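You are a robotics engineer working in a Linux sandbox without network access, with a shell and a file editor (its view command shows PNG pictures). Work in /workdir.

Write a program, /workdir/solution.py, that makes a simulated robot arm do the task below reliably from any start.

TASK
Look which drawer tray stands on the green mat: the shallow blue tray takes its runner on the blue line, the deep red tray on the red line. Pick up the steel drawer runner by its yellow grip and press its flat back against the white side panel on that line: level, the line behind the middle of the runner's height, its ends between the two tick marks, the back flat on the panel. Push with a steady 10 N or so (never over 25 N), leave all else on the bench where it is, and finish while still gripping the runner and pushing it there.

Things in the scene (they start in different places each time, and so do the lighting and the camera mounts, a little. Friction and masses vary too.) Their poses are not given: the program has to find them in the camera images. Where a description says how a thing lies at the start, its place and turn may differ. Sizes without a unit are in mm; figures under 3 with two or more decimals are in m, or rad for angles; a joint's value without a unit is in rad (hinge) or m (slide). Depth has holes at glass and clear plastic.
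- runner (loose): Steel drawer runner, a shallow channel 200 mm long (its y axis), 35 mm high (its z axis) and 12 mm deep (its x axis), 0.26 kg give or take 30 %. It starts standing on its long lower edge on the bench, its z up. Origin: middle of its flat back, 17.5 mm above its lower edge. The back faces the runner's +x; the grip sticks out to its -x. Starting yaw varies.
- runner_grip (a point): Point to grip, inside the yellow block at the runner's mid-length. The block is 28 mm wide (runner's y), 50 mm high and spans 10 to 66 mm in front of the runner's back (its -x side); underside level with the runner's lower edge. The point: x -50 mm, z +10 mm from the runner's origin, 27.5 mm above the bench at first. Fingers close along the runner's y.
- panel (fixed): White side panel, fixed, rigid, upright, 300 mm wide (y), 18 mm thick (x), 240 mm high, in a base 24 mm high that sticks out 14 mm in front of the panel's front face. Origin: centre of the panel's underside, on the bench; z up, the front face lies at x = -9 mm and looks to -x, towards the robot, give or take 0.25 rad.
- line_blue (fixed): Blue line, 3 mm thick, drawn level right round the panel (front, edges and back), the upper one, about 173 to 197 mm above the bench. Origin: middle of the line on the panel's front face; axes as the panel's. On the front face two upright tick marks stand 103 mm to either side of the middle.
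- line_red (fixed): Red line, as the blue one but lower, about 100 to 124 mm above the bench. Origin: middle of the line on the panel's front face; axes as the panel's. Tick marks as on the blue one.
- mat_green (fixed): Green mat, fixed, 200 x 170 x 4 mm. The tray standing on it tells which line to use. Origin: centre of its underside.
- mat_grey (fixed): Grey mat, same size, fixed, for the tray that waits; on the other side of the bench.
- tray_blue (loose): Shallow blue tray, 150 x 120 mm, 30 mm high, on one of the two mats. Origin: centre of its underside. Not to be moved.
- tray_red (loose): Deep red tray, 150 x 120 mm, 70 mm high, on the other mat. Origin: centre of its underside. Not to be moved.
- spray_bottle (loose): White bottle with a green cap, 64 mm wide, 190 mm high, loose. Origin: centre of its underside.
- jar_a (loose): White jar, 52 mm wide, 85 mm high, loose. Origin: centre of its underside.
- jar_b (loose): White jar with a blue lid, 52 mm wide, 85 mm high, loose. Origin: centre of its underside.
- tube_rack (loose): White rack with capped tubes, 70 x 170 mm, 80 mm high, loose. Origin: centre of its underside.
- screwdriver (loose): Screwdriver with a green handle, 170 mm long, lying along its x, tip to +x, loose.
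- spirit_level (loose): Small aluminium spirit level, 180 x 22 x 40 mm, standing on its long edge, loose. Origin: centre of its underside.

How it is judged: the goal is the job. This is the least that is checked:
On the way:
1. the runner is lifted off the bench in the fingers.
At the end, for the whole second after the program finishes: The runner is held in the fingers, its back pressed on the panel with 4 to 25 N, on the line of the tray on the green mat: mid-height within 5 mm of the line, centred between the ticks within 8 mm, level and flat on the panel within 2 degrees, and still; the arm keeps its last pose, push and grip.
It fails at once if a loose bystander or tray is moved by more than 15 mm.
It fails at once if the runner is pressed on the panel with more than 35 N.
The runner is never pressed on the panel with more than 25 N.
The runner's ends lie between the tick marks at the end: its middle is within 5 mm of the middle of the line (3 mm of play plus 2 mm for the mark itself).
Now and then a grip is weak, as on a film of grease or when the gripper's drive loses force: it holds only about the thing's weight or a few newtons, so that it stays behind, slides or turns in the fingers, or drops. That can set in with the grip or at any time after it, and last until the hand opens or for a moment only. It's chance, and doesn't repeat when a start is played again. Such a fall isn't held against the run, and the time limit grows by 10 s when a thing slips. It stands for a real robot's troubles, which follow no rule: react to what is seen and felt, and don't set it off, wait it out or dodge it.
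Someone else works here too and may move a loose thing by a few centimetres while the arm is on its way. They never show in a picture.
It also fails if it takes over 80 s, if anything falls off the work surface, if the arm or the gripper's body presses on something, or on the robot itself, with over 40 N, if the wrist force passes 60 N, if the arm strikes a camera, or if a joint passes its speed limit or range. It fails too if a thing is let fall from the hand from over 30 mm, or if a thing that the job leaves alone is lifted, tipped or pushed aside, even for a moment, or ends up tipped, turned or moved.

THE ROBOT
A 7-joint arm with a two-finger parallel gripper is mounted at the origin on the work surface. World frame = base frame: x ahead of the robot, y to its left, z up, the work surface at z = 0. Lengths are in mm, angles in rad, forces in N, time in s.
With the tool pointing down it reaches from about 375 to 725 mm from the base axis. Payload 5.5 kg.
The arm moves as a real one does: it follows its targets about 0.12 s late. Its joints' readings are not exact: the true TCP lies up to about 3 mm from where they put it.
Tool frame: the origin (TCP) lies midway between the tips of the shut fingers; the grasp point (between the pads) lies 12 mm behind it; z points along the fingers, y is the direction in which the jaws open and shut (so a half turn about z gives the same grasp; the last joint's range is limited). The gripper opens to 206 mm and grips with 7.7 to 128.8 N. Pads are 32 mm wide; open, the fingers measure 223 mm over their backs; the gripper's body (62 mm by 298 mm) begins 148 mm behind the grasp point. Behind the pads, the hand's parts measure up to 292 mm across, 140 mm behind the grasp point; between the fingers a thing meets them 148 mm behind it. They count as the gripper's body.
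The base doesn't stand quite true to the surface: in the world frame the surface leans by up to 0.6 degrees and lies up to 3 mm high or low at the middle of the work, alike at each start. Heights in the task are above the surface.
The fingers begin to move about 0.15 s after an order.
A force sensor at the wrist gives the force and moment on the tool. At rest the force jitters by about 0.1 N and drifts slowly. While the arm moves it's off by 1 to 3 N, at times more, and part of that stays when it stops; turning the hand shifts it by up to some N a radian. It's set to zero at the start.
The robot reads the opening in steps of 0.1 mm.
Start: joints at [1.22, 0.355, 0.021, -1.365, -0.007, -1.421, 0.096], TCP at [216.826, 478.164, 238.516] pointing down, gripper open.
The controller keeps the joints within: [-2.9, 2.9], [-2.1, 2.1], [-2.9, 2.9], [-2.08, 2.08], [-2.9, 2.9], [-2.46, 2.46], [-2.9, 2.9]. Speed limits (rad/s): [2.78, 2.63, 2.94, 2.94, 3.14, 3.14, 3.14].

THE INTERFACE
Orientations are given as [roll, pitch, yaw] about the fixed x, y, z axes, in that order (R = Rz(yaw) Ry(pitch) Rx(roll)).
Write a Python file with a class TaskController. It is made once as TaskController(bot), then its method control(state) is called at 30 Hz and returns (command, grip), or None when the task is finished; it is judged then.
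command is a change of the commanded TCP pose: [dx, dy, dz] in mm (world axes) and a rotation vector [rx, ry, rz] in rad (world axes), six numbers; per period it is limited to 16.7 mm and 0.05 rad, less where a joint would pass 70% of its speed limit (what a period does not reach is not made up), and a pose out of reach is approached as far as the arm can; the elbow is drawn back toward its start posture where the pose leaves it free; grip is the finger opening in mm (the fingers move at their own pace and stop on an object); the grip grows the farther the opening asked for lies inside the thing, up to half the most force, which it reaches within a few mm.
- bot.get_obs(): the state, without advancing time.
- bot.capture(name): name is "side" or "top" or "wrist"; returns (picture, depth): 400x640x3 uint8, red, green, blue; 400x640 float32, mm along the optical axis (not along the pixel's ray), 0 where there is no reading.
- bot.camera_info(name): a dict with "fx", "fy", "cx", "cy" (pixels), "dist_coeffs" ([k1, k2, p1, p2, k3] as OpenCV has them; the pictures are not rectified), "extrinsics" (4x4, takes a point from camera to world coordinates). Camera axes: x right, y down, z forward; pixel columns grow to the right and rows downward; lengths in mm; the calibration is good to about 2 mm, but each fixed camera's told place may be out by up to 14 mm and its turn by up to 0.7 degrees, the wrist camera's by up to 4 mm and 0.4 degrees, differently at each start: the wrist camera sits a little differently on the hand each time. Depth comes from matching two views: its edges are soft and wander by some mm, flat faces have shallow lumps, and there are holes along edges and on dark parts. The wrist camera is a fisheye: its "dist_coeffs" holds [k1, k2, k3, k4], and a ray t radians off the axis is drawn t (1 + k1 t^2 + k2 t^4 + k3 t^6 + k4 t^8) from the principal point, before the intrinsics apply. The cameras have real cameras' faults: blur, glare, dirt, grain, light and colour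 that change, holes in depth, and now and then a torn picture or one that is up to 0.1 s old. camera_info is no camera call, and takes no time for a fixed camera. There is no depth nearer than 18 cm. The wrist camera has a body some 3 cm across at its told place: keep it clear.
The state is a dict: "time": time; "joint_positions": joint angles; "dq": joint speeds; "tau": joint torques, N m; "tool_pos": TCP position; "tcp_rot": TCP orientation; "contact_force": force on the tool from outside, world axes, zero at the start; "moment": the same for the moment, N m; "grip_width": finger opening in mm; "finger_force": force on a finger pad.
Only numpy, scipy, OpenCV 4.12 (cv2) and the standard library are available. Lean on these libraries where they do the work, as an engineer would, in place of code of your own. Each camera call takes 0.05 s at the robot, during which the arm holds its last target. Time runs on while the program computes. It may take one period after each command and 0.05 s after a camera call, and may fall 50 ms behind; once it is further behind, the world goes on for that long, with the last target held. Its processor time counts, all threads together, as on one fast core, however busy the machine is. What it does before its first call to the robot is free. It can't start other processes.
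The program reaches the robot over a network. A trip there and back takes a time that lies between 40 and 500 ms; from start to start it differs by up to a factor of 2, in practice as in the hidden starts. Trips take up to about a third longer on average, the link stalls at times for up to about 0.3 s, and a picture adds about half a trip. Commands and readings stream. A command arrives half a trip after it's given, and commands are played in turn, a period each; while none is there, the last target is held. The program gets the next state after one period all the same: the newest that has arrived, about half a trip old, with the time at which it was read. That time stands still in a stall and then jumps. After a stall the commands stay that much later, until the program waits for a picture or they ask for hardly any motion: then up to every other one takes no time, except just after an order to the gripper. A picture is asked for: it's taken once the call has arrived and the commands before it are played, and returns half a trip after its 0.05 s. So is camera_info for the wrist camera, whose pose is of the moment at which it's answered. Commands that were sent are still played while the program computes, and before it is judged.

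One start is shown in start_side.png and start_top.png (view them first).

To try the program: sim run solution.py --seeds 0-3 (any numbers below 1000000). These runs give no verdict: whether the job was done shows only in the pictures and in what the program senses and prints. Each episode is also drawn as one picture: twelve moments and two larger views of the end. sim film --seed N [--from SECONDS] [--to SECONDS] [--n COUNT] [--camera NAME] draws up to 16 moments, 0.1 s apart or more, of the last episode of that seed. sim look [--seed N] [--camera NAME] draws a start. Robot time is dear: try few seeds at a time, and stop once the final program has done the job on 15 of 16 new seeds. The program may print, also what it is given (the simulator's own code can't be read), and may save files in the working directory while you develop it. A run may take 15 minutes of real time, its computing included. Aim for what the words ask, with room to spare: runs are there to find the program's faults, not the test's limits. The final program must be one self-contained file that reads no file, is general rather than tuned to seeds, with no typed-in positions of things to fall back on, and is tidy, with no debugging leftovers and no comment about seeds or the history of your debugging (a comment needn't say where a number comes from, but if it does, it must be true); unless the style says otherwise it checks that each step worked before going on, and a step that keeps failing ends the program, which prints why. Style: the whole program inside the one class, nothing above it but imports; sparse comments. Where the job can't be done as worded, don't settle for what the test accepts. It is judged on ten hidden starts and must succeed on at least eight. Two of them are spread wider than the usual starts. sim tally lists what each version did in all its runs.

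View /workdir/start_side.png

View /workdir/start_top.png

```bash
cd /workdir; ls -la; sim --help; sim run --help; sim look --help; sim film --help; nproc; python3 -V; python3 -c "import matplotlib; print(matplotlib.__version__)"
```

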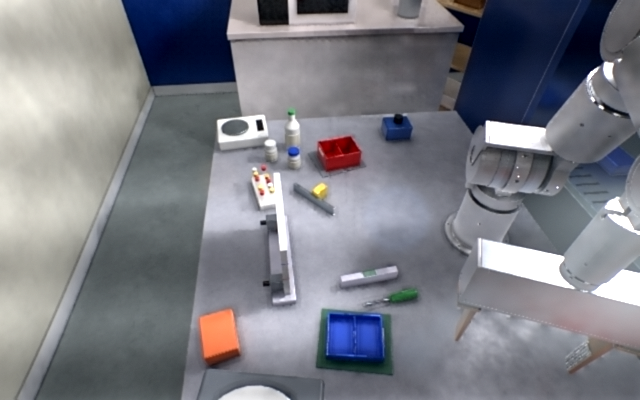

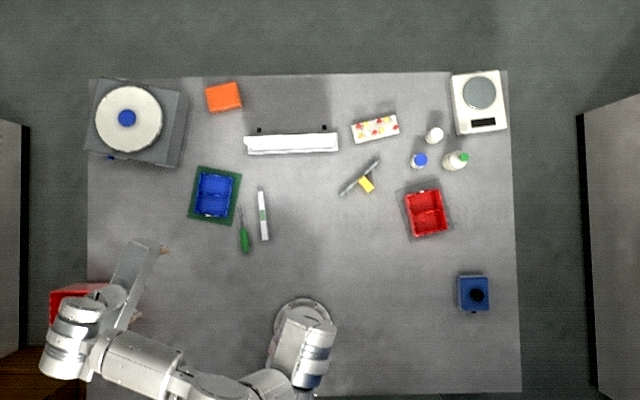

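```text
total 728
drwxr-xr-x  3 agent agent   4096 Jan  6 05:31 .
drwxr-xr-x 23 root  root    4096 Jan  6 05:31 ..
drwxr-xr-x  2 agent agent   4096 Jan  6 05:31 pics
-rw-r--r--  1 agent agent 294856 Jan  1  1970 start_side.png
-rw-r--r--  1 agent agent 435829 Jan  1  1970 start_top.png
usage: sim [-h] {run,look,film,tally} ...

positional arguments:
  {run,look,film,tally}

options:
  -h, --help            show this help message and exit
usage: sim run [-h] [--seeds SEEDS] [--film] program

positional arguments:
  program

options:
  -h, --help     show this help message and exit
  --seeds SEEDS
  --film
usage: sim look [-h] [--seed SEED] [--camera CAMERA]

options:
  -h, --help       show this help message and exit
  --seed SEED
  --camera CAMERA
usage: sim film [-h] [--seed SEED] [--from START] [--to STOP] [--n N]
                [--camera CAMERA]

options:
  -h, --help       show this help message and exit
  --seed SEED
  --from START
  --to STOP
  --n N
  --camera CAMERA
4
Python 3.13.15
Traceback (most recent call last):
  File "<string>", line 1, in <module>
    import matplotlib; print(matplotlib.__version__)
    ^^^^^^^^^^^^^^^^^
ModuleNotFoundError: No module named 'matplotlib'
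```

```bash
cd /workdir; for s in 1 2 3 4 5 6; do sim look --seed $s --camera top; done; sim look --seed 1 --camera wrist; sim look --seed 1; ls pics; python3 -c "import cv2,scipy,numpy;print(cv2.__version__,scipy.__version__,numpy.__version__)"
cat > probe.py <<'E'
import numpy as np, pickle, time
class TaskController:
    def __init__(s,bot):
        s.bot=bot
        d={}
        st=bot.get_obs(); print(st)
        for n in ['top','side','wrist']:
            ci=bot.camera_info(n); print(n,ci, bot.get_obs()['time'])
            d[n]=(ci,)+tuple(bot.capture(n)); print(bot.get_obs()['time'])
        d['st']=st
        pickle.dump(d,open('/workdir/d_%d.pkl'%int(time.time()*1000),'wb'))
    def control(s,st):
        return None
E
sim run probe.py --seeds 0; ls . pics
```

```text
picture: /workdir/pics/look_1.png
picture: /workdir/pics/look_2.png
picture: /workdir/pics/look_3.png
picture: /workdir/pics/look_4.png
picture: /workdir/pics/look_5.png
picture: /workdir/pics/look_6.png
picture: /workdir/pics/look_7.png
picture: /workdir/pics/look_8.png
look_1.png
look_2.png
look_3.png
look_4.png
look_5.png
look_6.png
look_7.png
look_8.png
4.12.0 1.16.1 2.3.5
seed 0: ran (2.42 s)
  peaks (forces smoothed over 0.04 s; joint_speed as a share of its limit): {'wrist_N': 0.12, 'joint_speed': 0.0}
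  printed:
    {'time': 0.0, 'joint_positions': array([ 1.21949399,  0.35517505,  0.02126458, -1.36592252, -0.00733399,
           -1.42150876,  0.09550694]), 'dq': array([-1.67893489e-03, -5.42916942e-04, -1.24227348e-03,  4.37110856e-05,
            7.53041022e-04,  2.52913930e-03,  5.19830842e-04]), 'tau': array([ 1.47810373e-01, -6.44846209e+01, -3.57610009e+00,  3.77765762e+01,
           -2.10357275e+00, -1.65038655e-02,  5.51264924e-02]), 'tool_pos': array([216.63523634, 477.80594058, 238.10358552]), 'tcp_rot': array([-3.14153957e+00,  9.45192566e-04,  1.14502249e+00]), 'contact_force': array([0., 0., 0.]), 'moment': array([-0.00301075, -0.00194746, -0.00452864]), 'finger_force': 0.0, 'grip_width': 205.653}
    top {'fx': 493.69, 'fy': 493.69, 'cx': 316.42, 'cy': 177.2, 'dist_coeffs': array([0., 0., 0., 0., 0.]), 'extrinsics': array([[-1.30351399e-02, -9.97421992e-01,  7.05652605e-02,
             4.32177282e+02],
           [-9.99900523e-01,  1.33827180e-02,  4.45508340e-03,
            -7.40971399e+01],
           [-5.38795314e-03, -7.05001682e-02, -9.97497216e-01,
             1.85528103e+03],
           [ 0.00000000e+00,  0.00000000e+00,  0.00000000e+00,
             1.00000000e+00]])} 0.0
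    0.2083
    side {'fx': 365.2888888888889, 'fy': 365.2888888888889, 'cx': 319.5, 'cy': 199.5, 'dist_coeffs': array([-0.05,  0.06,  0.  ,  0.  ,  0.  ]), 'extrinsics': array([[-9.95182660e-01,  5.67225297e-02, -7.99626619e-02,
             6.41798623e+02],
           [ 9.63231419e-02,  7.17607553e-01, -6.89754487e-01,
             7.21814486e+02],
           [ 1.82571907e-02, -6.94133960e-01, -7.19614286e-01,
             9.49143359e+02],
           [ 0.00000000e+00,  0.00000000e+00,  0.00000000e+00,
             1.00000000e+00]])} 0.2083
    0.5333
    wrist {'fx': 172.96666666666664, 'fy': 172.96666666666664, 'cx': 319.5, 'cy': 199.5, 'dist_coeffs': array([ 0.1158, -0.0274,  0.    ,  0.    ]), 'extrinsics': array([[ 9.09957171e-01, -4.05668506e-01, -8.60872213e-02,
             2.45280592e+02],
           [-4.14702056e-01, -8.89939923e-01, -1.89813430e-01,
             5.49852749e+02],
           [ 3.88875631e-04,  2.08422640e-01, -9.78038778e-01,
             4.94321179e+02],
           [ 0.00000000e+00,  0.00000000e+00,  0.00000000e+00,
             1.00000000e+00]])} 0.7167
    1.0167
1 run
.:
d_1799213518840.pkl
pics
probe.py
start_side.png
start_top.png

pics:
look_1.png
look_2.png
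look_3.png
look_4.png
look_5.png
look_6.png
look_7.png
look_8.png
```

```bash
cd /workdir; python3 -c "
import cv2,numpy as np
ims=[cv2.imread(f'pics/look_{i}.png') for i in range(1,9)]
print([i.shape for i in ims])
cv2.imwrite('m.png',np.vstack([np.hstack(ims[i:i+2]) for i in (0,2,4)]))
"
```

View /workdir/m.png

View /workdir/pics/look_7.png

```text
[(400, 640, 3), (400, 640, 3), (400, 640, 3), (400, 640, 3), (400, 640, 3), (400, 640, 3), (400, 640, 3), (400, 640, 3)]
```

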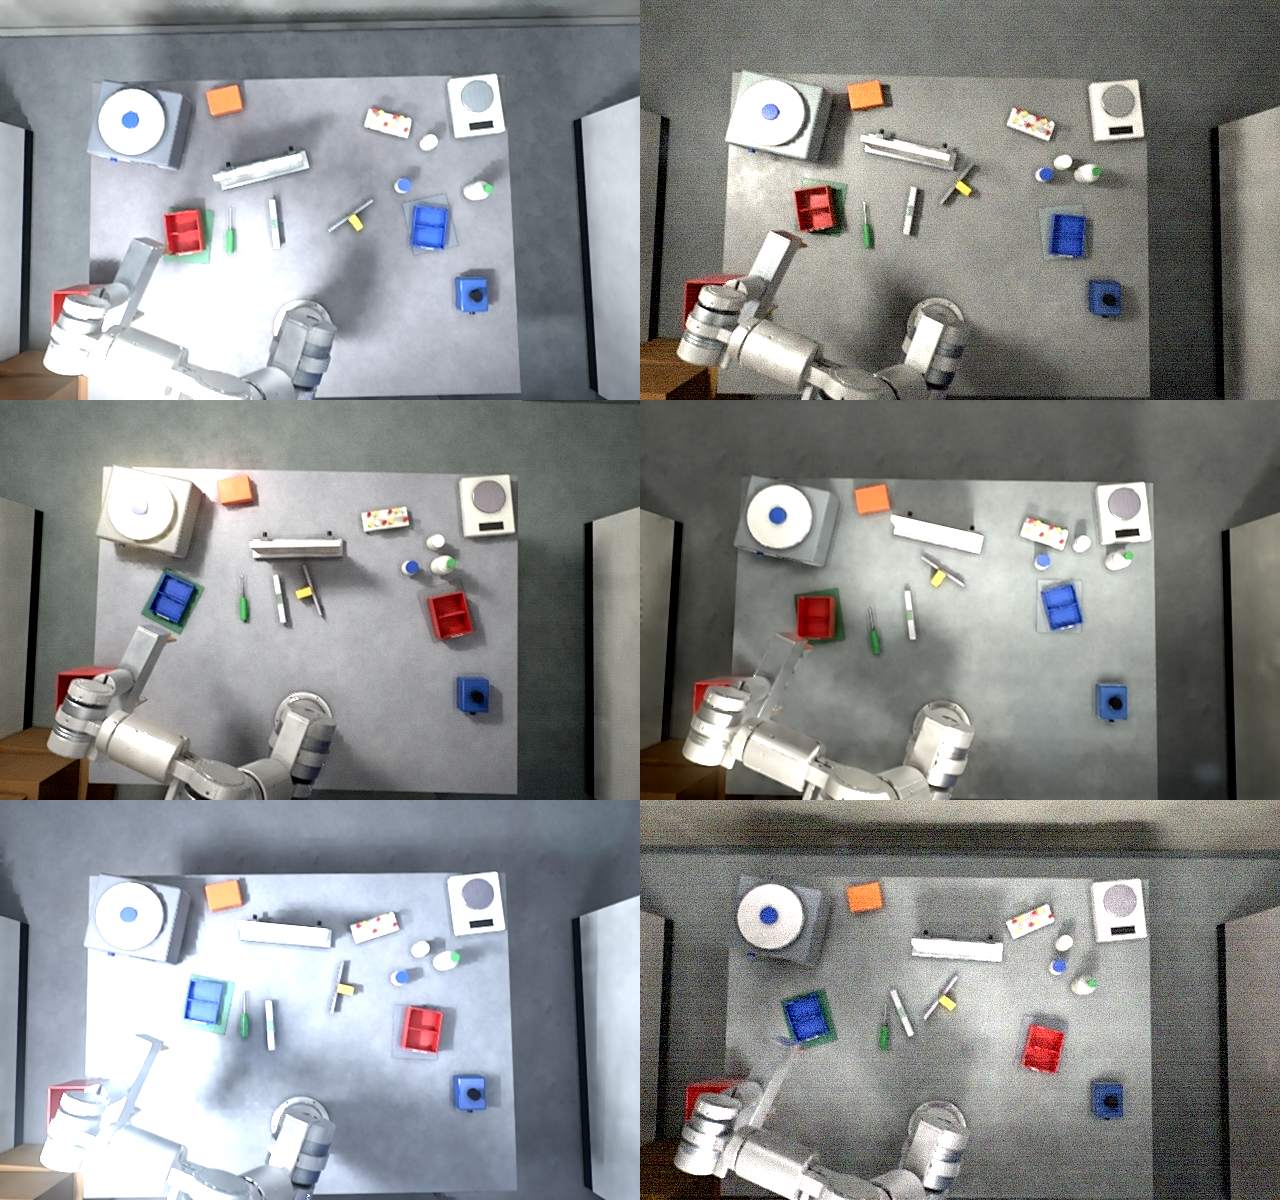

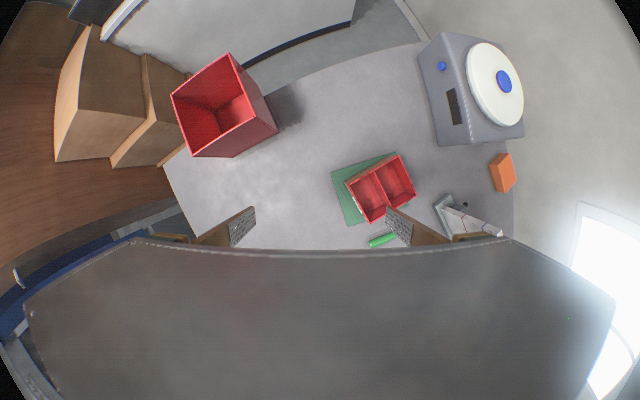

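```bash
cd /workdir; cat > lib.py <<'E'
import numpy as np, cv2, pickle, glob
def rays(ci,fish):
    K=np.array([[ci['fx'],0,ci['cx']],[0,ci['fy'],ci['cy']],[0,0,1]])
    u,v=np.meshgrid(np.arange(640.),np.arange(400.))
    if fish:
        x=(u-ci['cx'])/ci['fx'];y=(v-ci['cy'])/ci['fy'];r=np.hypot(x,y)
        t=np.linspace(0,1.9,2000);k=ci['dist_coeffs']
        th=np.interp(r,t*(1+k[0]*t**2+k[1]*t**4),t)
        s=np.tan(np.minimum(th,1.5))/r
        return np.dstack([x*s,y*s,np.ones_like(x)])
    p=cv2.undistortPoints(np.dstack([u,v]).reshape(-1,1,2),K,np.array(ci['dist_coeffs'])).reshape(400,640,2)
    return np.dstack([p,np.ones((400,640))])
def cloud(ci,d,fish):
    T=ci['extrinsics'];P=(rays(ci,fish)*d[...,None])@T[:3,:3].T+T[:3,3];P[d<=0]=np.nan;return P
def col(z,a,b):
    c=cv2.applyColorMap(np.uint8(np.clip((np.nan_to_num(z)-a)/(b-a),0,1)*255),cv2.COLORMAP_TURBO);c[np.isnan(z)]=0;return c
E
python3 -c "
from lib import *
d=pickle.load(open(glob.glob('d_*.pkl')[0],'rb'))
o=[]
for n in ['top','side','wrist']:
    ci,im,de=d[n];P=cloud(ci,de,n=='wrist')
    o.append(np.hstack([im[...,::-1],col(P[...,2],-20,260),col(P[...,2],-20,20)]))
    if n=='top':
        for r in range(128,160):print(r,P[r,290].round(0),im[r,290])
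cv2.imwrite('m.png',np.vstack(o))
"
```

View /workdir/m.png

```text
128 [748.  31.  24.] [100 104 100]
129 [nan nan nan] [ 95 100  95]
130 [nan nan nan] [79 81 76]
131 [nan nan nan] [92 94 87]
132 [nan nan nan] [147 145 138]
133 [nan nan nan] [249 249 238]
134 [nan nan nan] [255 255 255]
135 [nan nan nan] [255 255 255]
136 [684.  19. 239.] [255 255 255]
137 [683.  19. 228.] [255 255 255]
138 [679.  19. 225.] [255 255 255]
139 [nan nan nan] [255 255 255]
140 [nan nan nan] [255 255 253]
141 [nan nan nan] [255 255 255]
142 [681.  26. 119.] [255 255 255]
143 [679.  26. 108.] [255 255 253]
144 [680.  28.  79.] [255 255 244]
145 [678.  29.  66.] [249 249 237]
146 [675.  29.  61.] [224 224 213]
147 [673.  30.  45.] [221 219 210]
148 [671.  31.  32.] [234 235 228]
149 [668.  31.  31.] [255 255 250]
150 [664.  31.  28.] [209 212 207]
151 [661.  31.  23.] [163 168 163]
152 [659.  32.  13.] [156 160 157]
153 [654.  32.  17.] [171 178 173]
154 [651.  32.  12.] [179 187 184]
155 [646.  32.  23.] [182 190 187]
156 [nan nan nan] [190 198 194]
157 [639.  32.  18.] [193 201 198]
158 [635.  32.  22.] [190 198 196]
159 [632.  32.  16.] [188 197 194]
```

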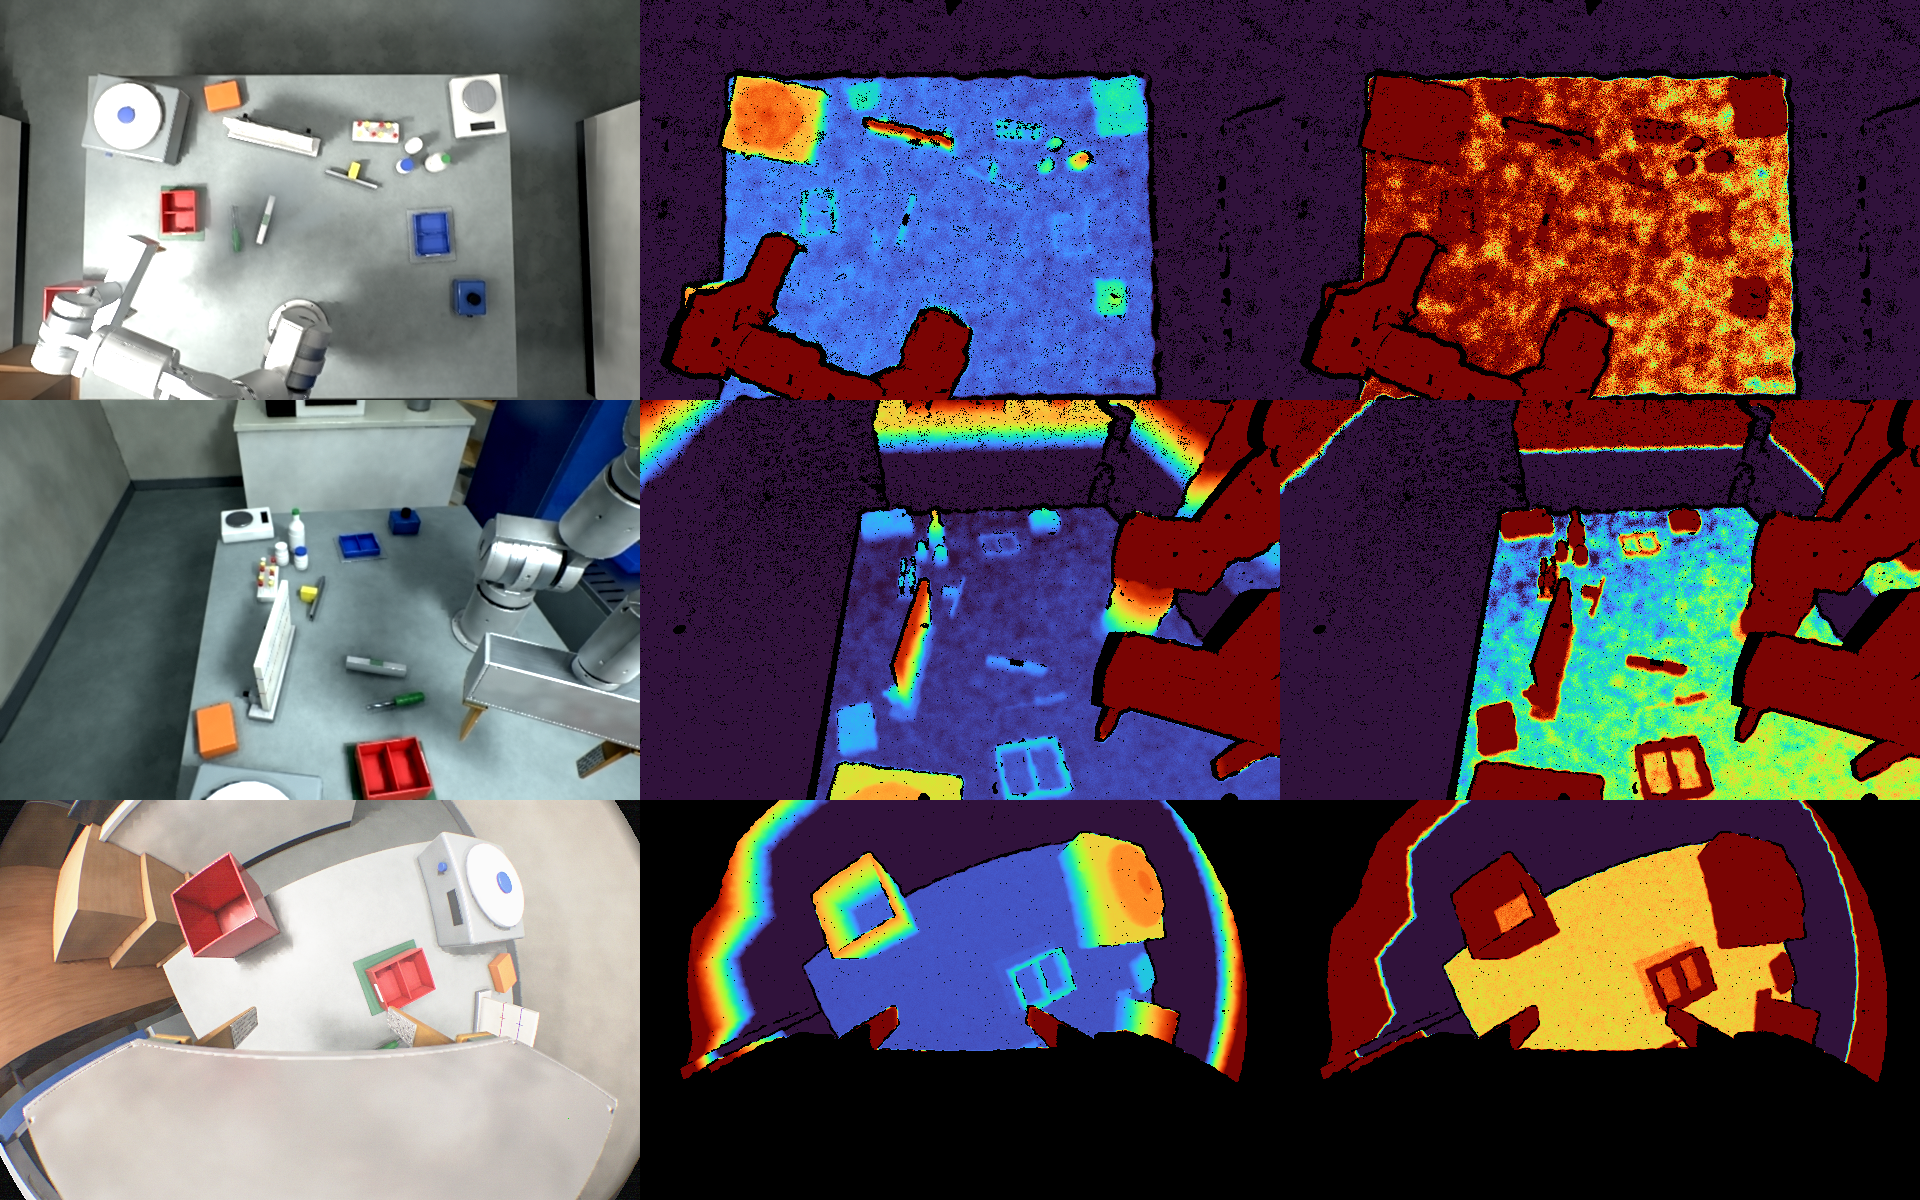

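```bash
cd /workdir; for s in $(seq 7 36); do sim look --seed $s --camera top; done >/dev/null; python3 -c "
import cv2,numpy as np
ims=[cv2.imread(f'pics/look_{i}.png')[70:290,140:520].copy() for i in range(9,39)]
for k,i in enumerate(ims): cv2.putText(i,str(k+7),(5,20),0,0.7,(0,0,255),2)
cv2.imwrite('m.png',np.vstack([np.hstack(ims[i:i+5]) for i in range(0,30,5)]))
"
```

View /workdir/m.png

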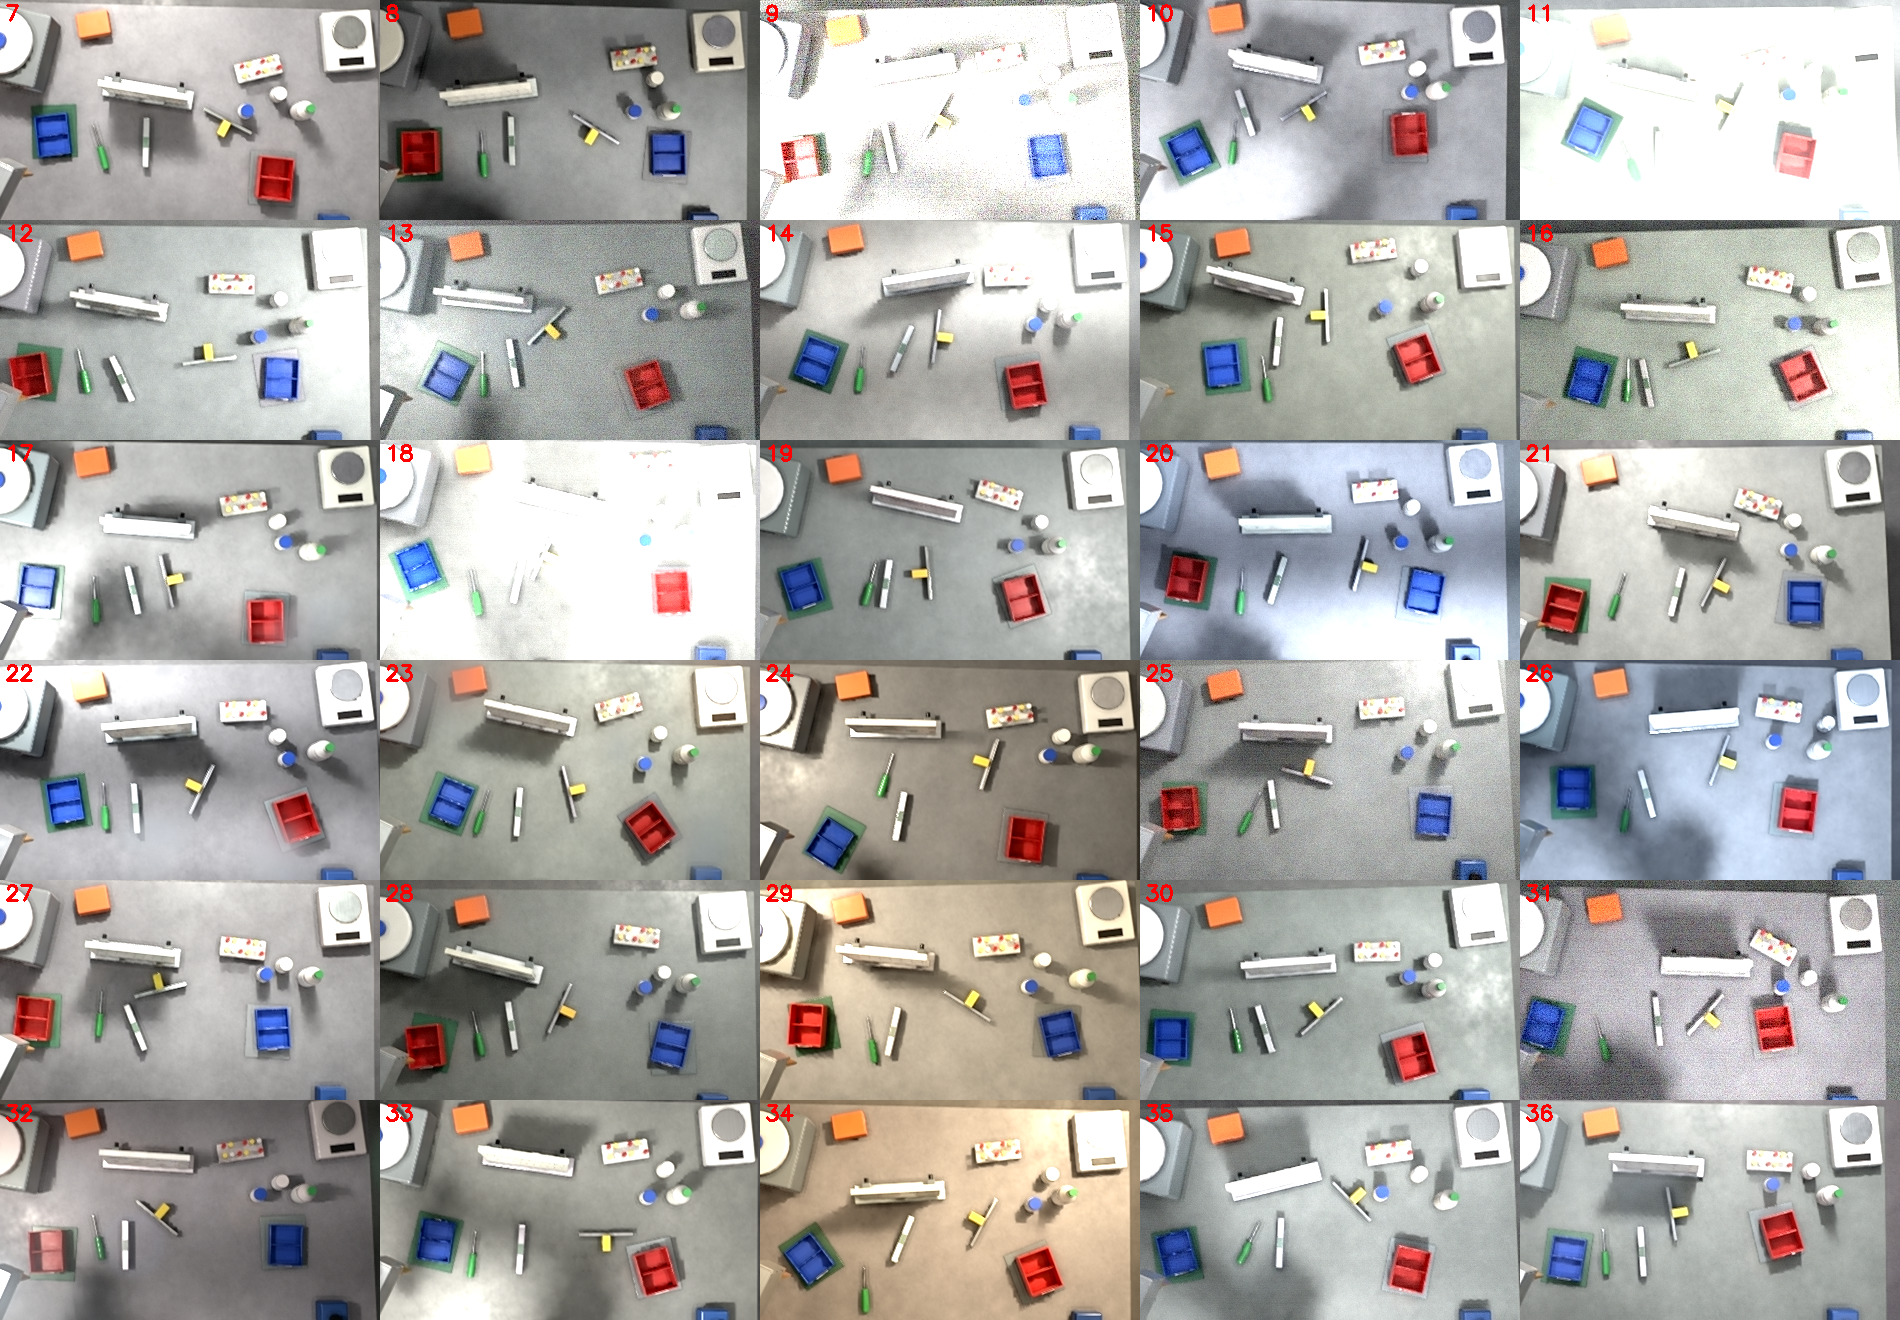

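```bash
cd /workdir; rm d_*.pkl; mkdir -p data; cat > probe.py <<'E'
import numpy as np, pickle, time
from scipy.spatial.transform import Rotation as Ro
class TaskController:
    def __init__(s,bot):
        s.bot=bot; s.st=bot.get_obs(); s.p=s.st['tool_pos'].copy(); s.R=Ro.from_euler('xyz',s.st['tcp_rot'])
        s.g=s.run(); s.log=[]; s.views=[]; s.grip=206
    def control(s,st):
        s.st=st; s.log.append((st,s.p.copy(),s.R.as_rotvec()))
        c=next(s.g,None)
        if c is None:
            pickle.dump((s.log,s.views),open('/workdir/data/p_%d.pkl'%int(time.time()*10),'wb')); return None
        return c,s.grip
    def move(s,p,yaw,tilt=0):
        R=Ro.from_euler('xyz',[np.pi,-tilt,yaw]); dp=np.array(p)-s.p; dr=(R*s.R.inv()).as_rotvec()
        n=int(max(np.linalg.norm(dp)/300,np.linalg.norm(dr)/0.9,0.3)*30*1.5)
        f=np.diff(0.5-0.5*np.cos(np.linspace(0,np.pi,n+1)))
        for a in f:
            s.p=s.p+a*dp; s.R=Ro.from_rotvec(a*dr)*s.R
            yield np.r_[a*dp,a*dr]
        for i in range(20): yield np.zeros(6)
        print(round(s.st['time'],2),(s.st['tool_pos']-s.p).round(2),(Ro.from_euler('xyz',s.st['tcp_rot'])*s.R.inv()).as_rotvec().round(4),s.st['joint_positions'].round(2),s.st['contact_force'].round(1))
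    def snap(s,n='wrist'):
        im,d=s.bot.capture(n); ci=s.bot.camera_info(n); s.views.append((n,ci,im,d,s.bot.get_obs()))
    def run(s):
        s.snap('top'); s.snap()
        yield from s.move([380,250,280],0.4); s.snap()
        yield from s.move([400,0,280],0); s.snap()
        yield from s.move([430,30,150],0); s.snap()
        yield from s.move([500,30,190],0,0.5); s.snap()
        yield from s.move([480,-150,270],0,0); s.snap()
        yield from s.move([480,-150,270],-1.5,0); s.snap()
        yield from s.move([480,-150,270],-2.8,0); s.snap()
E
sim run probe.py --seeds 0; sim run probe.py --seeds 11; ls data
```

```text
seed 0: ran (20.12 s)
  peaks (forces smoothed over 0.04 s; joint_speed as a share of its limit): {'wrist_N': 14.44, 'joint_speed': 0.72}
  printed:
    2.78 [0.32 3.04 0.82] [ 0.0036 -0.0013  0.0016] [ 0.84  0.25 -0.2  -1.41  0.05 -1.48  0.24] [ 2.8 -1.3 -0.5]
    5.2 [ 1.05  2.88 -0.1 ] [ 0.0025 -0.      0.0026] [ 0.4   0.16 -0.32 -1.53  0.05 -1.46  0.07] [ 2.6 -3.2 -0.3]
    7.04 [0.41 0.54 0.04] [ 0.0002 -0.0003 -0.0007] [ 0.36  0.28 -0.22 -1.75  0.07 -1.12  0.12] [ 2.8 -2.8 -0.3]
    9.04 [-4.22  0.81 -2.12] [ 0.0026  0.0306 -0.0003] [ 1.01  0.1  -0.72 -2.07 -0.13 -0.55  0.4 ] [ 2.4 -3.6  1.8]
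    11.14 [-4.1   3.13 -2.94] [0.0006 0.0312 0.004 ] [ 0.03  0.43 -0.37 -1.24  0.14 -1.53 -0.32] [ 2.4 -3.   0. ]
    14.81 [-4.75  0.53 -2.76] [ 0.032   0.0022 -0.0007] [-0.06  0.38 -0.27 -1.28  0.13 -1.5   1.18] [ 0.5 -7.8 -0.3]
    18.17 [-4.66  0.67 -2.75] [ 0.0106 -0.0302 -0.0003] [-0.06  0.33 -0.24 -1.35  0.1  -1.45  2.51] [-4.  -5.8 -0.4]
seed 0 drawn, picture: /workdir/pics/film_2_0.png
1 run
seed 11: ran (22.46 s)
  peaks (forces smoothed over 0.04 s; joint_speed as a share of its limit): {'wrist_N': 15.0, 'joint_speed': 0.72}
  printed:
    3.08 [-0.59  3.57  0.94] [ 0.0055 -0.0004  0.0016] [ 0.84  0.25 -0.2  -1.41  0.05 -1.48  0.24] [-0.9  0.8 -0. ]
    5.83 [0.08 1.87 0.29] [ 0.0012 -0.0004  0.0036] [ 0.4   0.16 -0.33 -1.53  0.05 -1.46  0.07] [-0.7  0.7  0. ]
    7.92 [-0.55 -0.53 -0.14] [-0.0015  0.0007 -0.0003] [ 0.36  0.28 -0.22 -1.75  0.07 -1.12  0.11] [-0.9  0.6 -0.2]
    10.18 [-4.21  1.43 -2.03] [0.0022 0.0305 0.0015] [ 1.01  0.1  -0.72 -2.07 -0.13 -0.55  0.4 ] [-1.8 -0.3 -0. ]
    12.51 [-4.45  3.93 -4.4 ] [0.0014 0.0334 0.0046] [ 0.04  0.44 -0.38 -1.23  0.15 -1.53 -0.33] [-1.4  1.1 -0.2]
    16.46 [-4.7   0.68 -2.76] [ 0.0321  0.0023 -0.0003] [-0.05  0.39 -0.29 -1.28  0.14 -1.51  1.17] [-0.1  1.9  0. ]
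    20.12 [-4.25  1.77 -2.81] [ 0.0109 -0.0303  0.002 ] [-0.05  0.34 -0.26 -1.34  0.1  -1.45  2.5 ] [1.3 1.5 0.1]
seed 11 drawn, picture: /workdir/pics/film_3_11.png
1 run
p_17992136618.pkl
p_17992136724.pkl
```

```bash
cd /workdir; python3 -c "
from lib import *
for k,f in enumerate(sorted(glob.glob('data/p_*.pkl'))):
    log,V=pickle.load(open(f,'rb'))
    o=[np.hstack([im[:280,:,::-1],col(cloud(ci,d,True)[...,2],-20,260)[:280]]) for n,ci,im,d,st in V[3:7]]
    cv2.imwrite(f'm{k}.png',np.vstack(o))
"
```

View /workdir/m0.png

View /workdir/m1.png

View /workdir/pics/film_2_0.png

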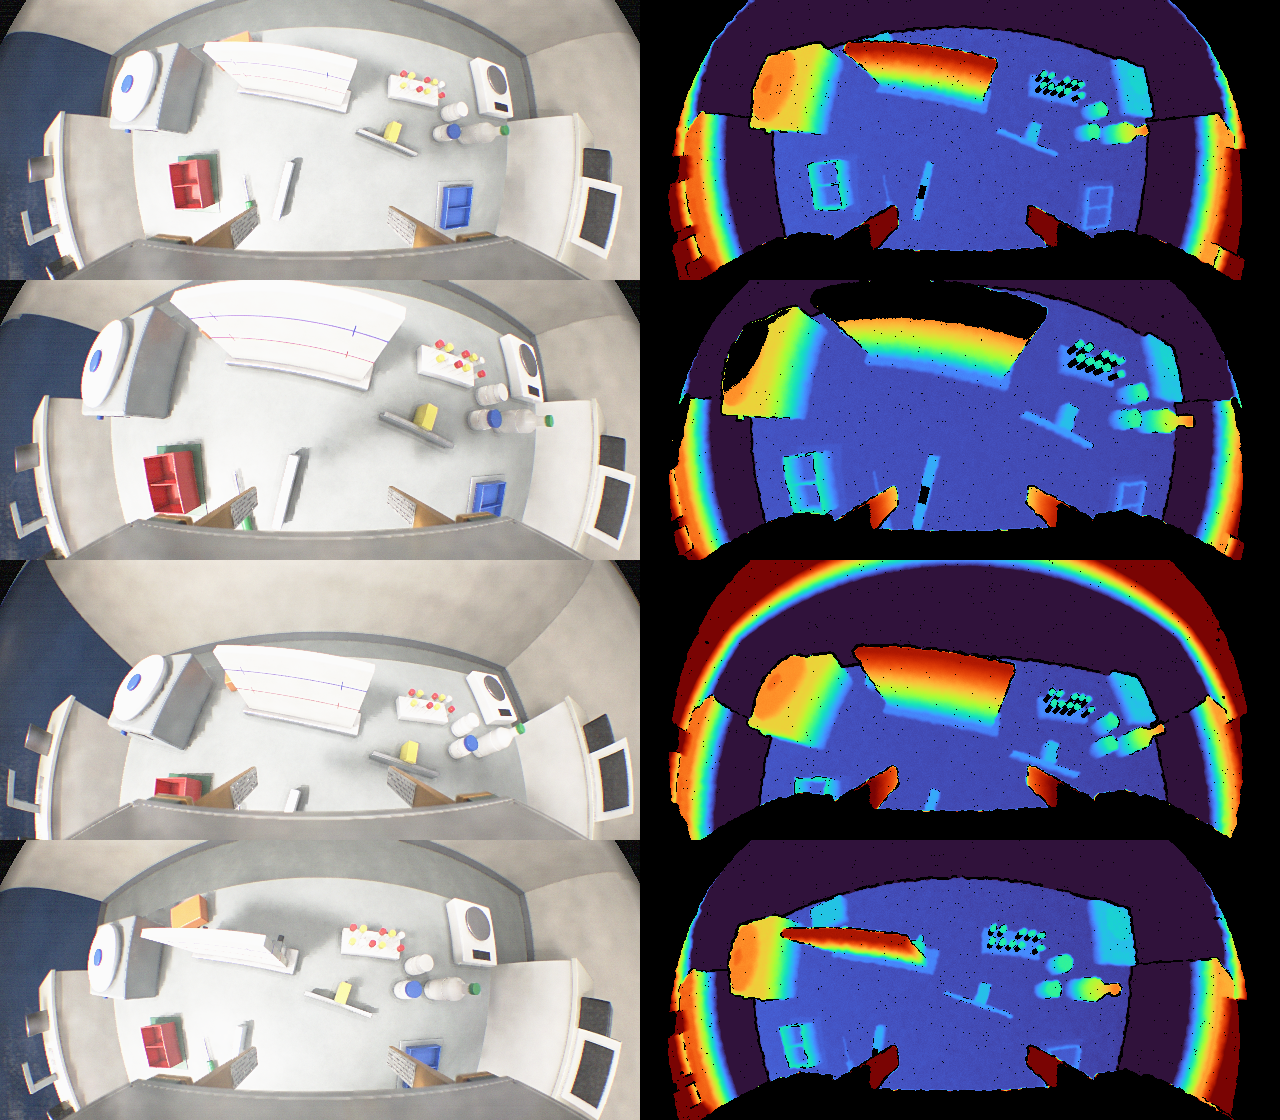

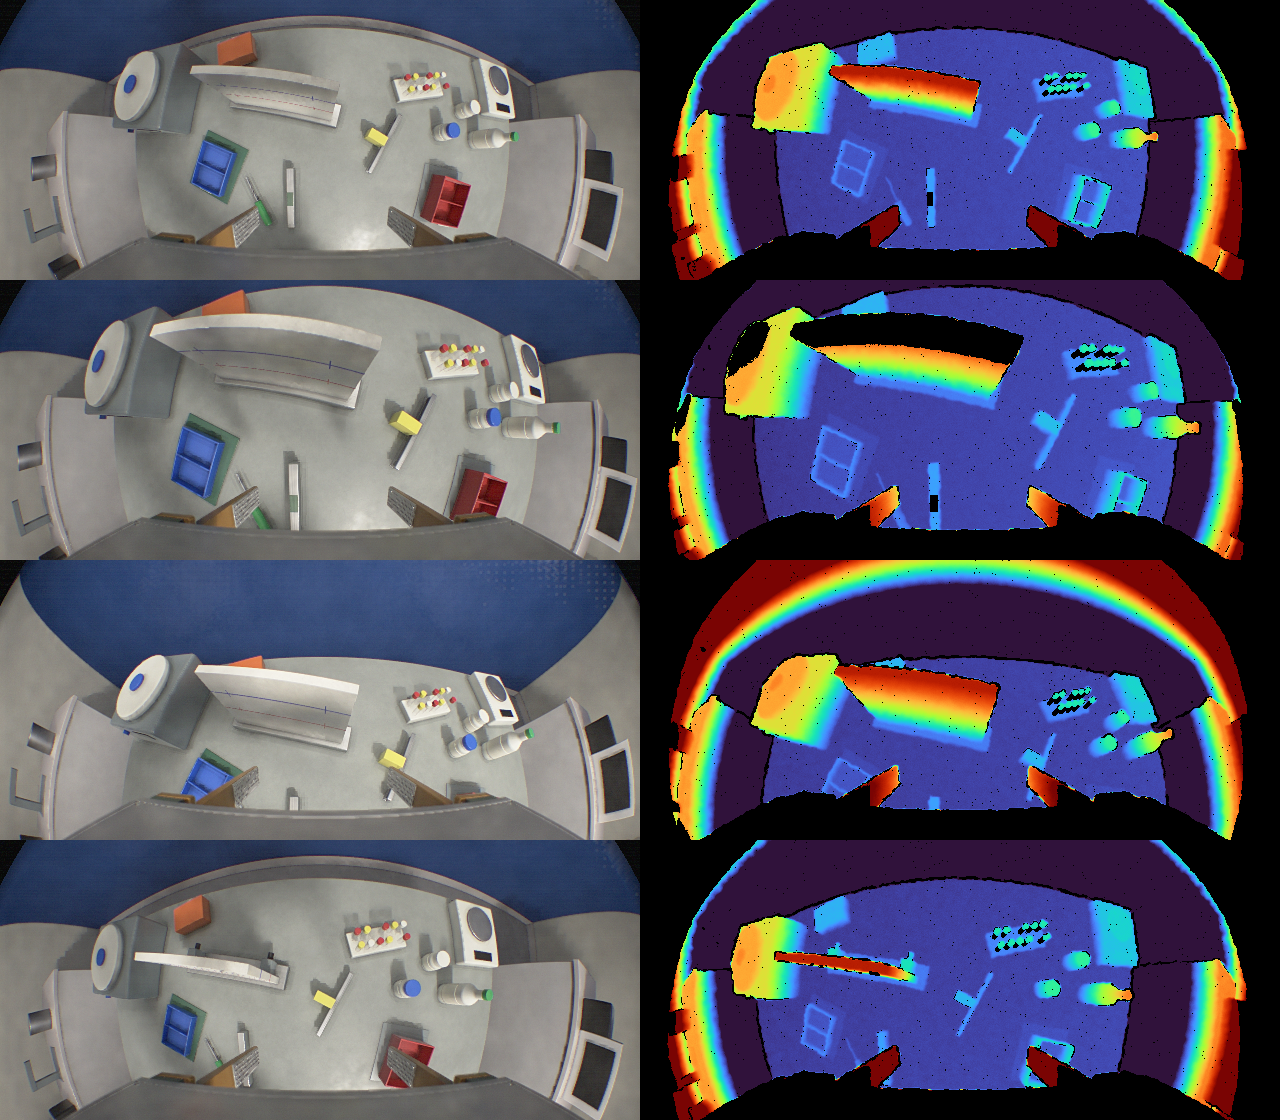

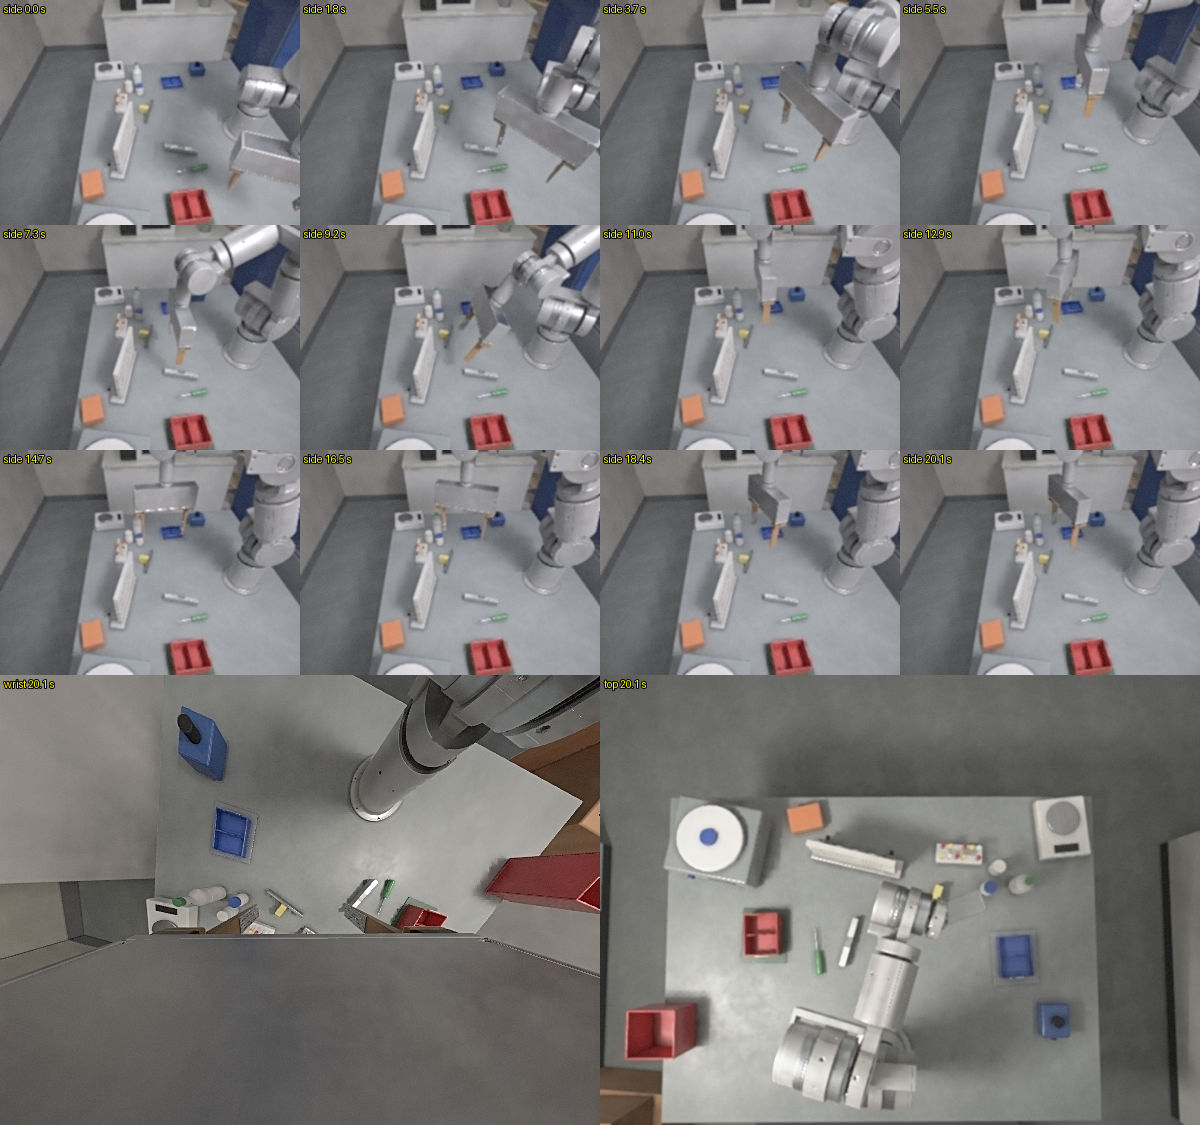

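```bash
cd /workdir; cat > kin.py <<'E'
from lib import *
from scipy.spatial.transform import Rotation as Ro
from scipy.optimize import least_squares
np.set_printoptions(suppress=True,precision=3,linewidth=160)
fs=sorted(glob.glob('data/p_*.pkl'))
log,V=pickle.load(open(fs[0],'rb'))
Q=np.array([l[0]['joint_positions'] for l in log])[::4];P=np.array([l[0]['tool_pos'] for l in log])[::4];R=Ro.from_euler('xyz',[l[0]['tcp_rot'] for l in log][::4])
import itertools
def fk(Q,sg):
    Rs=[Ro.identity(len(Q))]
    for i in range(7):
        ax=np.array([0,0,1.]) if i%2==0 else np.array([0,1.,0])
        Rs.append(Rs[-1]*Ro.from_rotvec(Q[:,i:i+1]*ax*sg[i]))
    return Rs
best=[]
for sg in itertools.product([1,-1],repeat=7):
    d=fk(Q,sg)[-1].inv()*R; m=d.mean(); best.append(((d*m.inv()).magnitude().mean(),sg,m.as_rotvec()))
best.sort(key=lambda b:b[0]);print(best[:3])
Rs=fk(Q,best[0][1])
for idx,comp in (([0,2,4,6],[2]),([0,1,2,3,4,5,6],[0,1,2])):
  A=np.concatenate([Rs[i].as_matrix()[:,:,comp] for i in idx],2).reshape(-1,len(idx)*len(comp))
  x=np.linalg.lstsq(A,P.ravel(),rcond=1e-6)[0];print(x,np.abs(A@x-P.ravel()).max())
for l in log[30:150:3]: print(round(l[0]['time'],2),l[0]['tool_pos']-l[1],l[0]['contact_force'],l[0]['moment'])
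for f in fs:
  log,V=pickle.load(open(f,'rb'))
  for n,ci,im,d,st in V[1:]:
    Rt=Ro.from_euler('xyz',st['tcp_rot']).as_matrix();T=ci['extrinsics']
    C=cloud(ci,d,True).reshape(-1,3);C=C[(abs(C[:,2])<20)&(C[:,0]>200)&(C[:,0]<800)&(abs(C[:,1])<450)]
    w=np.ones(len(C),bool);A=np.c_[C[:,:2]-[500,0],np.ones(len(C))]
    for t in (8,4,3,2.5): 
        x=np.linalg.lstsq(A[w],C[w,2],rcond=None)[0];w=abs(A@x-C[:,2])<t
    print(Rt.T@(T[:3,3]-st['tool_pos']),Ro.from_matrix(Rt.T@T[:3,:3]).as_rotvec(),x*[57.3,57.3,1],np.std((A@x-C[:,2])[w]))
E
python3 kin.py
```

```text
[(np.float64(6.034805109075075e-16), (1, 1, 1, -1, 1, -1, 1), array([ 0.   , -0.   ,  3.142])), (np.float64(0.15617446622317788), (1, 1, 1, -1, -1, -1, 1), array([-0.087, -0.118, -3.136])), (np.float64(0.1717974759830681), (1, -1, 1, 1, 1, 1, 1), array([-0.103, -0.002,  3.14 ]))]
[426.359 243.803 401.491 344.033] 74.45875574730067
[  0.      0.    166.49   -0.     49.9   166.49    0.     49.9   229.14   -0.    -41.34  229.14    0.    -41.34  182.725  -0.    -31.9   182.725  -0.
 -31.9   469.24 ] 1.0018652574217413e-12
1.72 [-50.026  73.27  -12.34 ] [ 1.79   0.841 -0.434] [-0.026 -0.039 -0.011]
1.8 [-47.702  69.88  -11.68 ] [ 1.016 -0.458 -0.433] [-0.048 -0.041 -0.012]
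1.9 [-40.286  57.964 -10.224] [ 2.709 -1.323  0.249] [-0.06  -0.102 -0.019]
1.99 [-32.895  43.958  -9.417] [ 2.362 -1.498 -0.432] [-0.143 -0.089 -0.023]
2.12 [-18.21   22.598  -5.67 ] [ 2.153 -2.26   0.391] [-0.146 -0.112 -0.032]
2.22 [-7.634  8.703 -2.027] [ 2.169 -3.027 -0.025] [-0.194 -0.157 -0.033]
2.31 [-1.645  1.055  0.56 ] [ 2.939 -1.631  0.568] [-0.132 -0.114 -0.035]
2.42 [ 1.691 -2.697  2.028] [ 3.064 -2.565 -0.079] [-0.177 -0.139 -0.039]
2.51 [ 1.138 -1.626  1.783] [ 2.167 -2.333 -0.674] [-0.13  -0.075 -0.028]
2.61 [-0.254  1.878  1.268] [ 2.427 -1.245 -0.393] [-0.035 -0.062 -0.029]
2.69 [-0.649  3.546  0.95 ] [ 2.012 -0.85  -0.383] [ 0.005 -0.033 -0.023]
3.33 [0.151 0.911 0.263] [ 2.577 -1.558 -0.112] [-0.045 -0.065 -0.036]
3.42 [-0.36   7.576  0.292] [ 2.545 -1.542 -0.189] [-0.045 -0.068 -0.029]
3.5 [-1.489 21.855  0.304] [ 2.511 -1.311 -0.143] [-0.039 -0.064 -0.035]
3.62 [-3.113 41.359  0.479] [ 2.302 -0.622 -0.62 ] [ 0.059 -0.079 -0.008]
3.72 [-5.862 61.984  0.318] [ 2.378 -0.205 -0.359] [ 0.098 -0.104 -0.012]
3.8 [-9.32  81.042 -0.053] [1.795 0.286 0.177] [0.183 0.016 0.003]
3.93 [-8.967 85.234  0.057] [ 1.622  0.329 -0.997] [ 0.117 -0.05  -0.015]
4.03 [-8.496 91.922  0.456] [ 2.406 -0.08   0.07 ] [ 0.05  -0.094 -0.016]
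4.12 [-8.489 90.237  0.612] [ 2.747 -2.813 -0.436] [-0.023 -0.093 -0.025]
4.22 [-8.121 82.608  0.709] [ 3.104 -3.159  0.296] [-0.071 -0.081 -0.034]
4.32 [-7.327 71.765  0.897] [ 2.726 -2.432 -0.195] [-0.096 -0.075 -0.04 ]
4.42 [-5.811 51.04   1.124] [ 2.411 -3.295 -0.812] [-0.148 -0.097 -0.033]
4.53 [-4.877 30.331  1.56 ] [ 3.591 -3.832 -0.28 ] [-0.275 -0.102 -0.064]
4.62 [-4.8   12.724  1.754] [ 3.388 -4.224  0.019] [-0.187 -0.084 -0.047]
4.72 [-4.887  1.179  1.442] [ 2.579 -4.92   0.064] [-0.293 -0.043 -0.044]
4.83 [-3.42  -5.476  1.211] [ 2.974 -4.603 -0.428] [-0.264 -0.089 -0.053]
4.92 [-1.948 -4.497  1.103] [ 3.364 -3.479  0.034] [-0.156 -0.095 -0.044]
5.03 [-0.538 -0.055  0.551] [ 2.985 -2.498 -0.351] [-0.046 -0.085 -0.035]
5.12 [0.476 2.302 0.141] [ 2.47  -2.701 -0.271] [-0.045 -0.081 -0.03 ]
5.73 [0.085 0.33  1.206] [ 3.074 -3.074  0.047] [-0.107 -0.073 -0.036]
5.85 [-2.586 -2.422 12.833] [ 2.984 -2.974 -0.293] [-0.099 -0.077 -0.034]
5.94 [-7.898 -7.789 35.915] [ 2.58  -2.901 -0.244] [-0.086 -0.033 -0.033]
6.04 [-12.507 -14.212  63.814] [ 2.619 -3.519  1.798] [-0.156  0.004 -0.031]
6.14 [-13.698 -18.303  83.118] [ 2.345 -3.097  3.439] [-0.123 -0.031 -0.033]
6.25 [-13.875 -19.819  81.444] [ 1.871 -3.753  1.556] [-0.166 -0.008 -0.049]
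6.33 [-12.953 -18.175  71.353] [ 2.007 -3.637  1.524] [-0.092 -0.033 -0.049]
6.43 [ -7.629 -11.215  39.542] [ 2.914 -2.842 -1.795] [-0.075 -0.11  -0.051]
6.53 [-4.604 -5.599 15.199] [ 2.643 -3.035 -2.7  ] [-0.028 -0.127 -0.039]
6.64 [-2.918 -2.347  2.057] [ 3.208 -2.499 -2.578] [-0.031 -0.087 -0.019]
[  76.978   -3.672 -255.918] [-0.165 -0.165  1.566] [0.075 0.103 5.248] 0.9630264471139452
[  76.978   -3.665 -255.922] [-0.165 -0.165  1.566] [0.113 0.336 5.257] 1.007579352269151
[  76.979   -3.663 -255.925] [-0.165 -0.165  1.566] [-0.022  0.327  4.258] 1.0141014757807247
[  76.979   -3.662 -255.92 ] [-0.165 -0.165  1.566] [-0.155  0.223  3.06 ] 0.8729995212366715
[  76.983   -3.596 -255.917] [-0.165 -0.165  1.567] [-0.019  0.282  2.23 ] 0.9159615651315499
[  76.979   -3.668 -255.919] [-0.165 -0.165  1.566] [-0.196  0.431  4.281] 0.991715212300167
[  76.978   -3.662 -255.916] [-0.165 -0.165  1.566] [0.26  0.262 3.985] 1.005270808532574
[  76.975   -3.659 -255.92 ] [-0.165 -0.165  1.566] [ 0.203 -0.106  2.996] 0.9939802665180526
[  76.978   -3.674 -255.924] [-0.165 -0.165  1.566] [ 0.678 -0.109  6.098] 0.9891553677283155
[  76.975   -3.682 -255.92 ] [-0.165 -0.165  1.566] [ 0.408 -0.257  4.503] 1.0278525221303594
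[  76.976   -3.676 -255.921] [-0.165 -0.165  1.566] [-0.015 -0.325  0.293] 1.0210781520626016
[  76.975   -3.676 -255.922] [-0.165 -0.165  1.566] [-0.124 -0.421  0.006] 0.8909109168655736
[  76.975   -3.676 -255.921] [-0.165 -0.165  1.566] [-0.018 -0.177 -1.35 ] 0.938958976042467
[  76.976   -3.675 -255.928] [-0.165 -0.165  1.566] [-0.232 -0.211 -1.447] 1.0131901105862116
[  76.977   -3.676 -255.924] [-0.165 -0.165  1.566] [-0.398  0.207 -0.399] 1.0043753008478022
[  76.98    -3.68  -255.924] [-0.165 -0.165  1.566] [0.001 0.51  0.613] 1.0056691758051162
```

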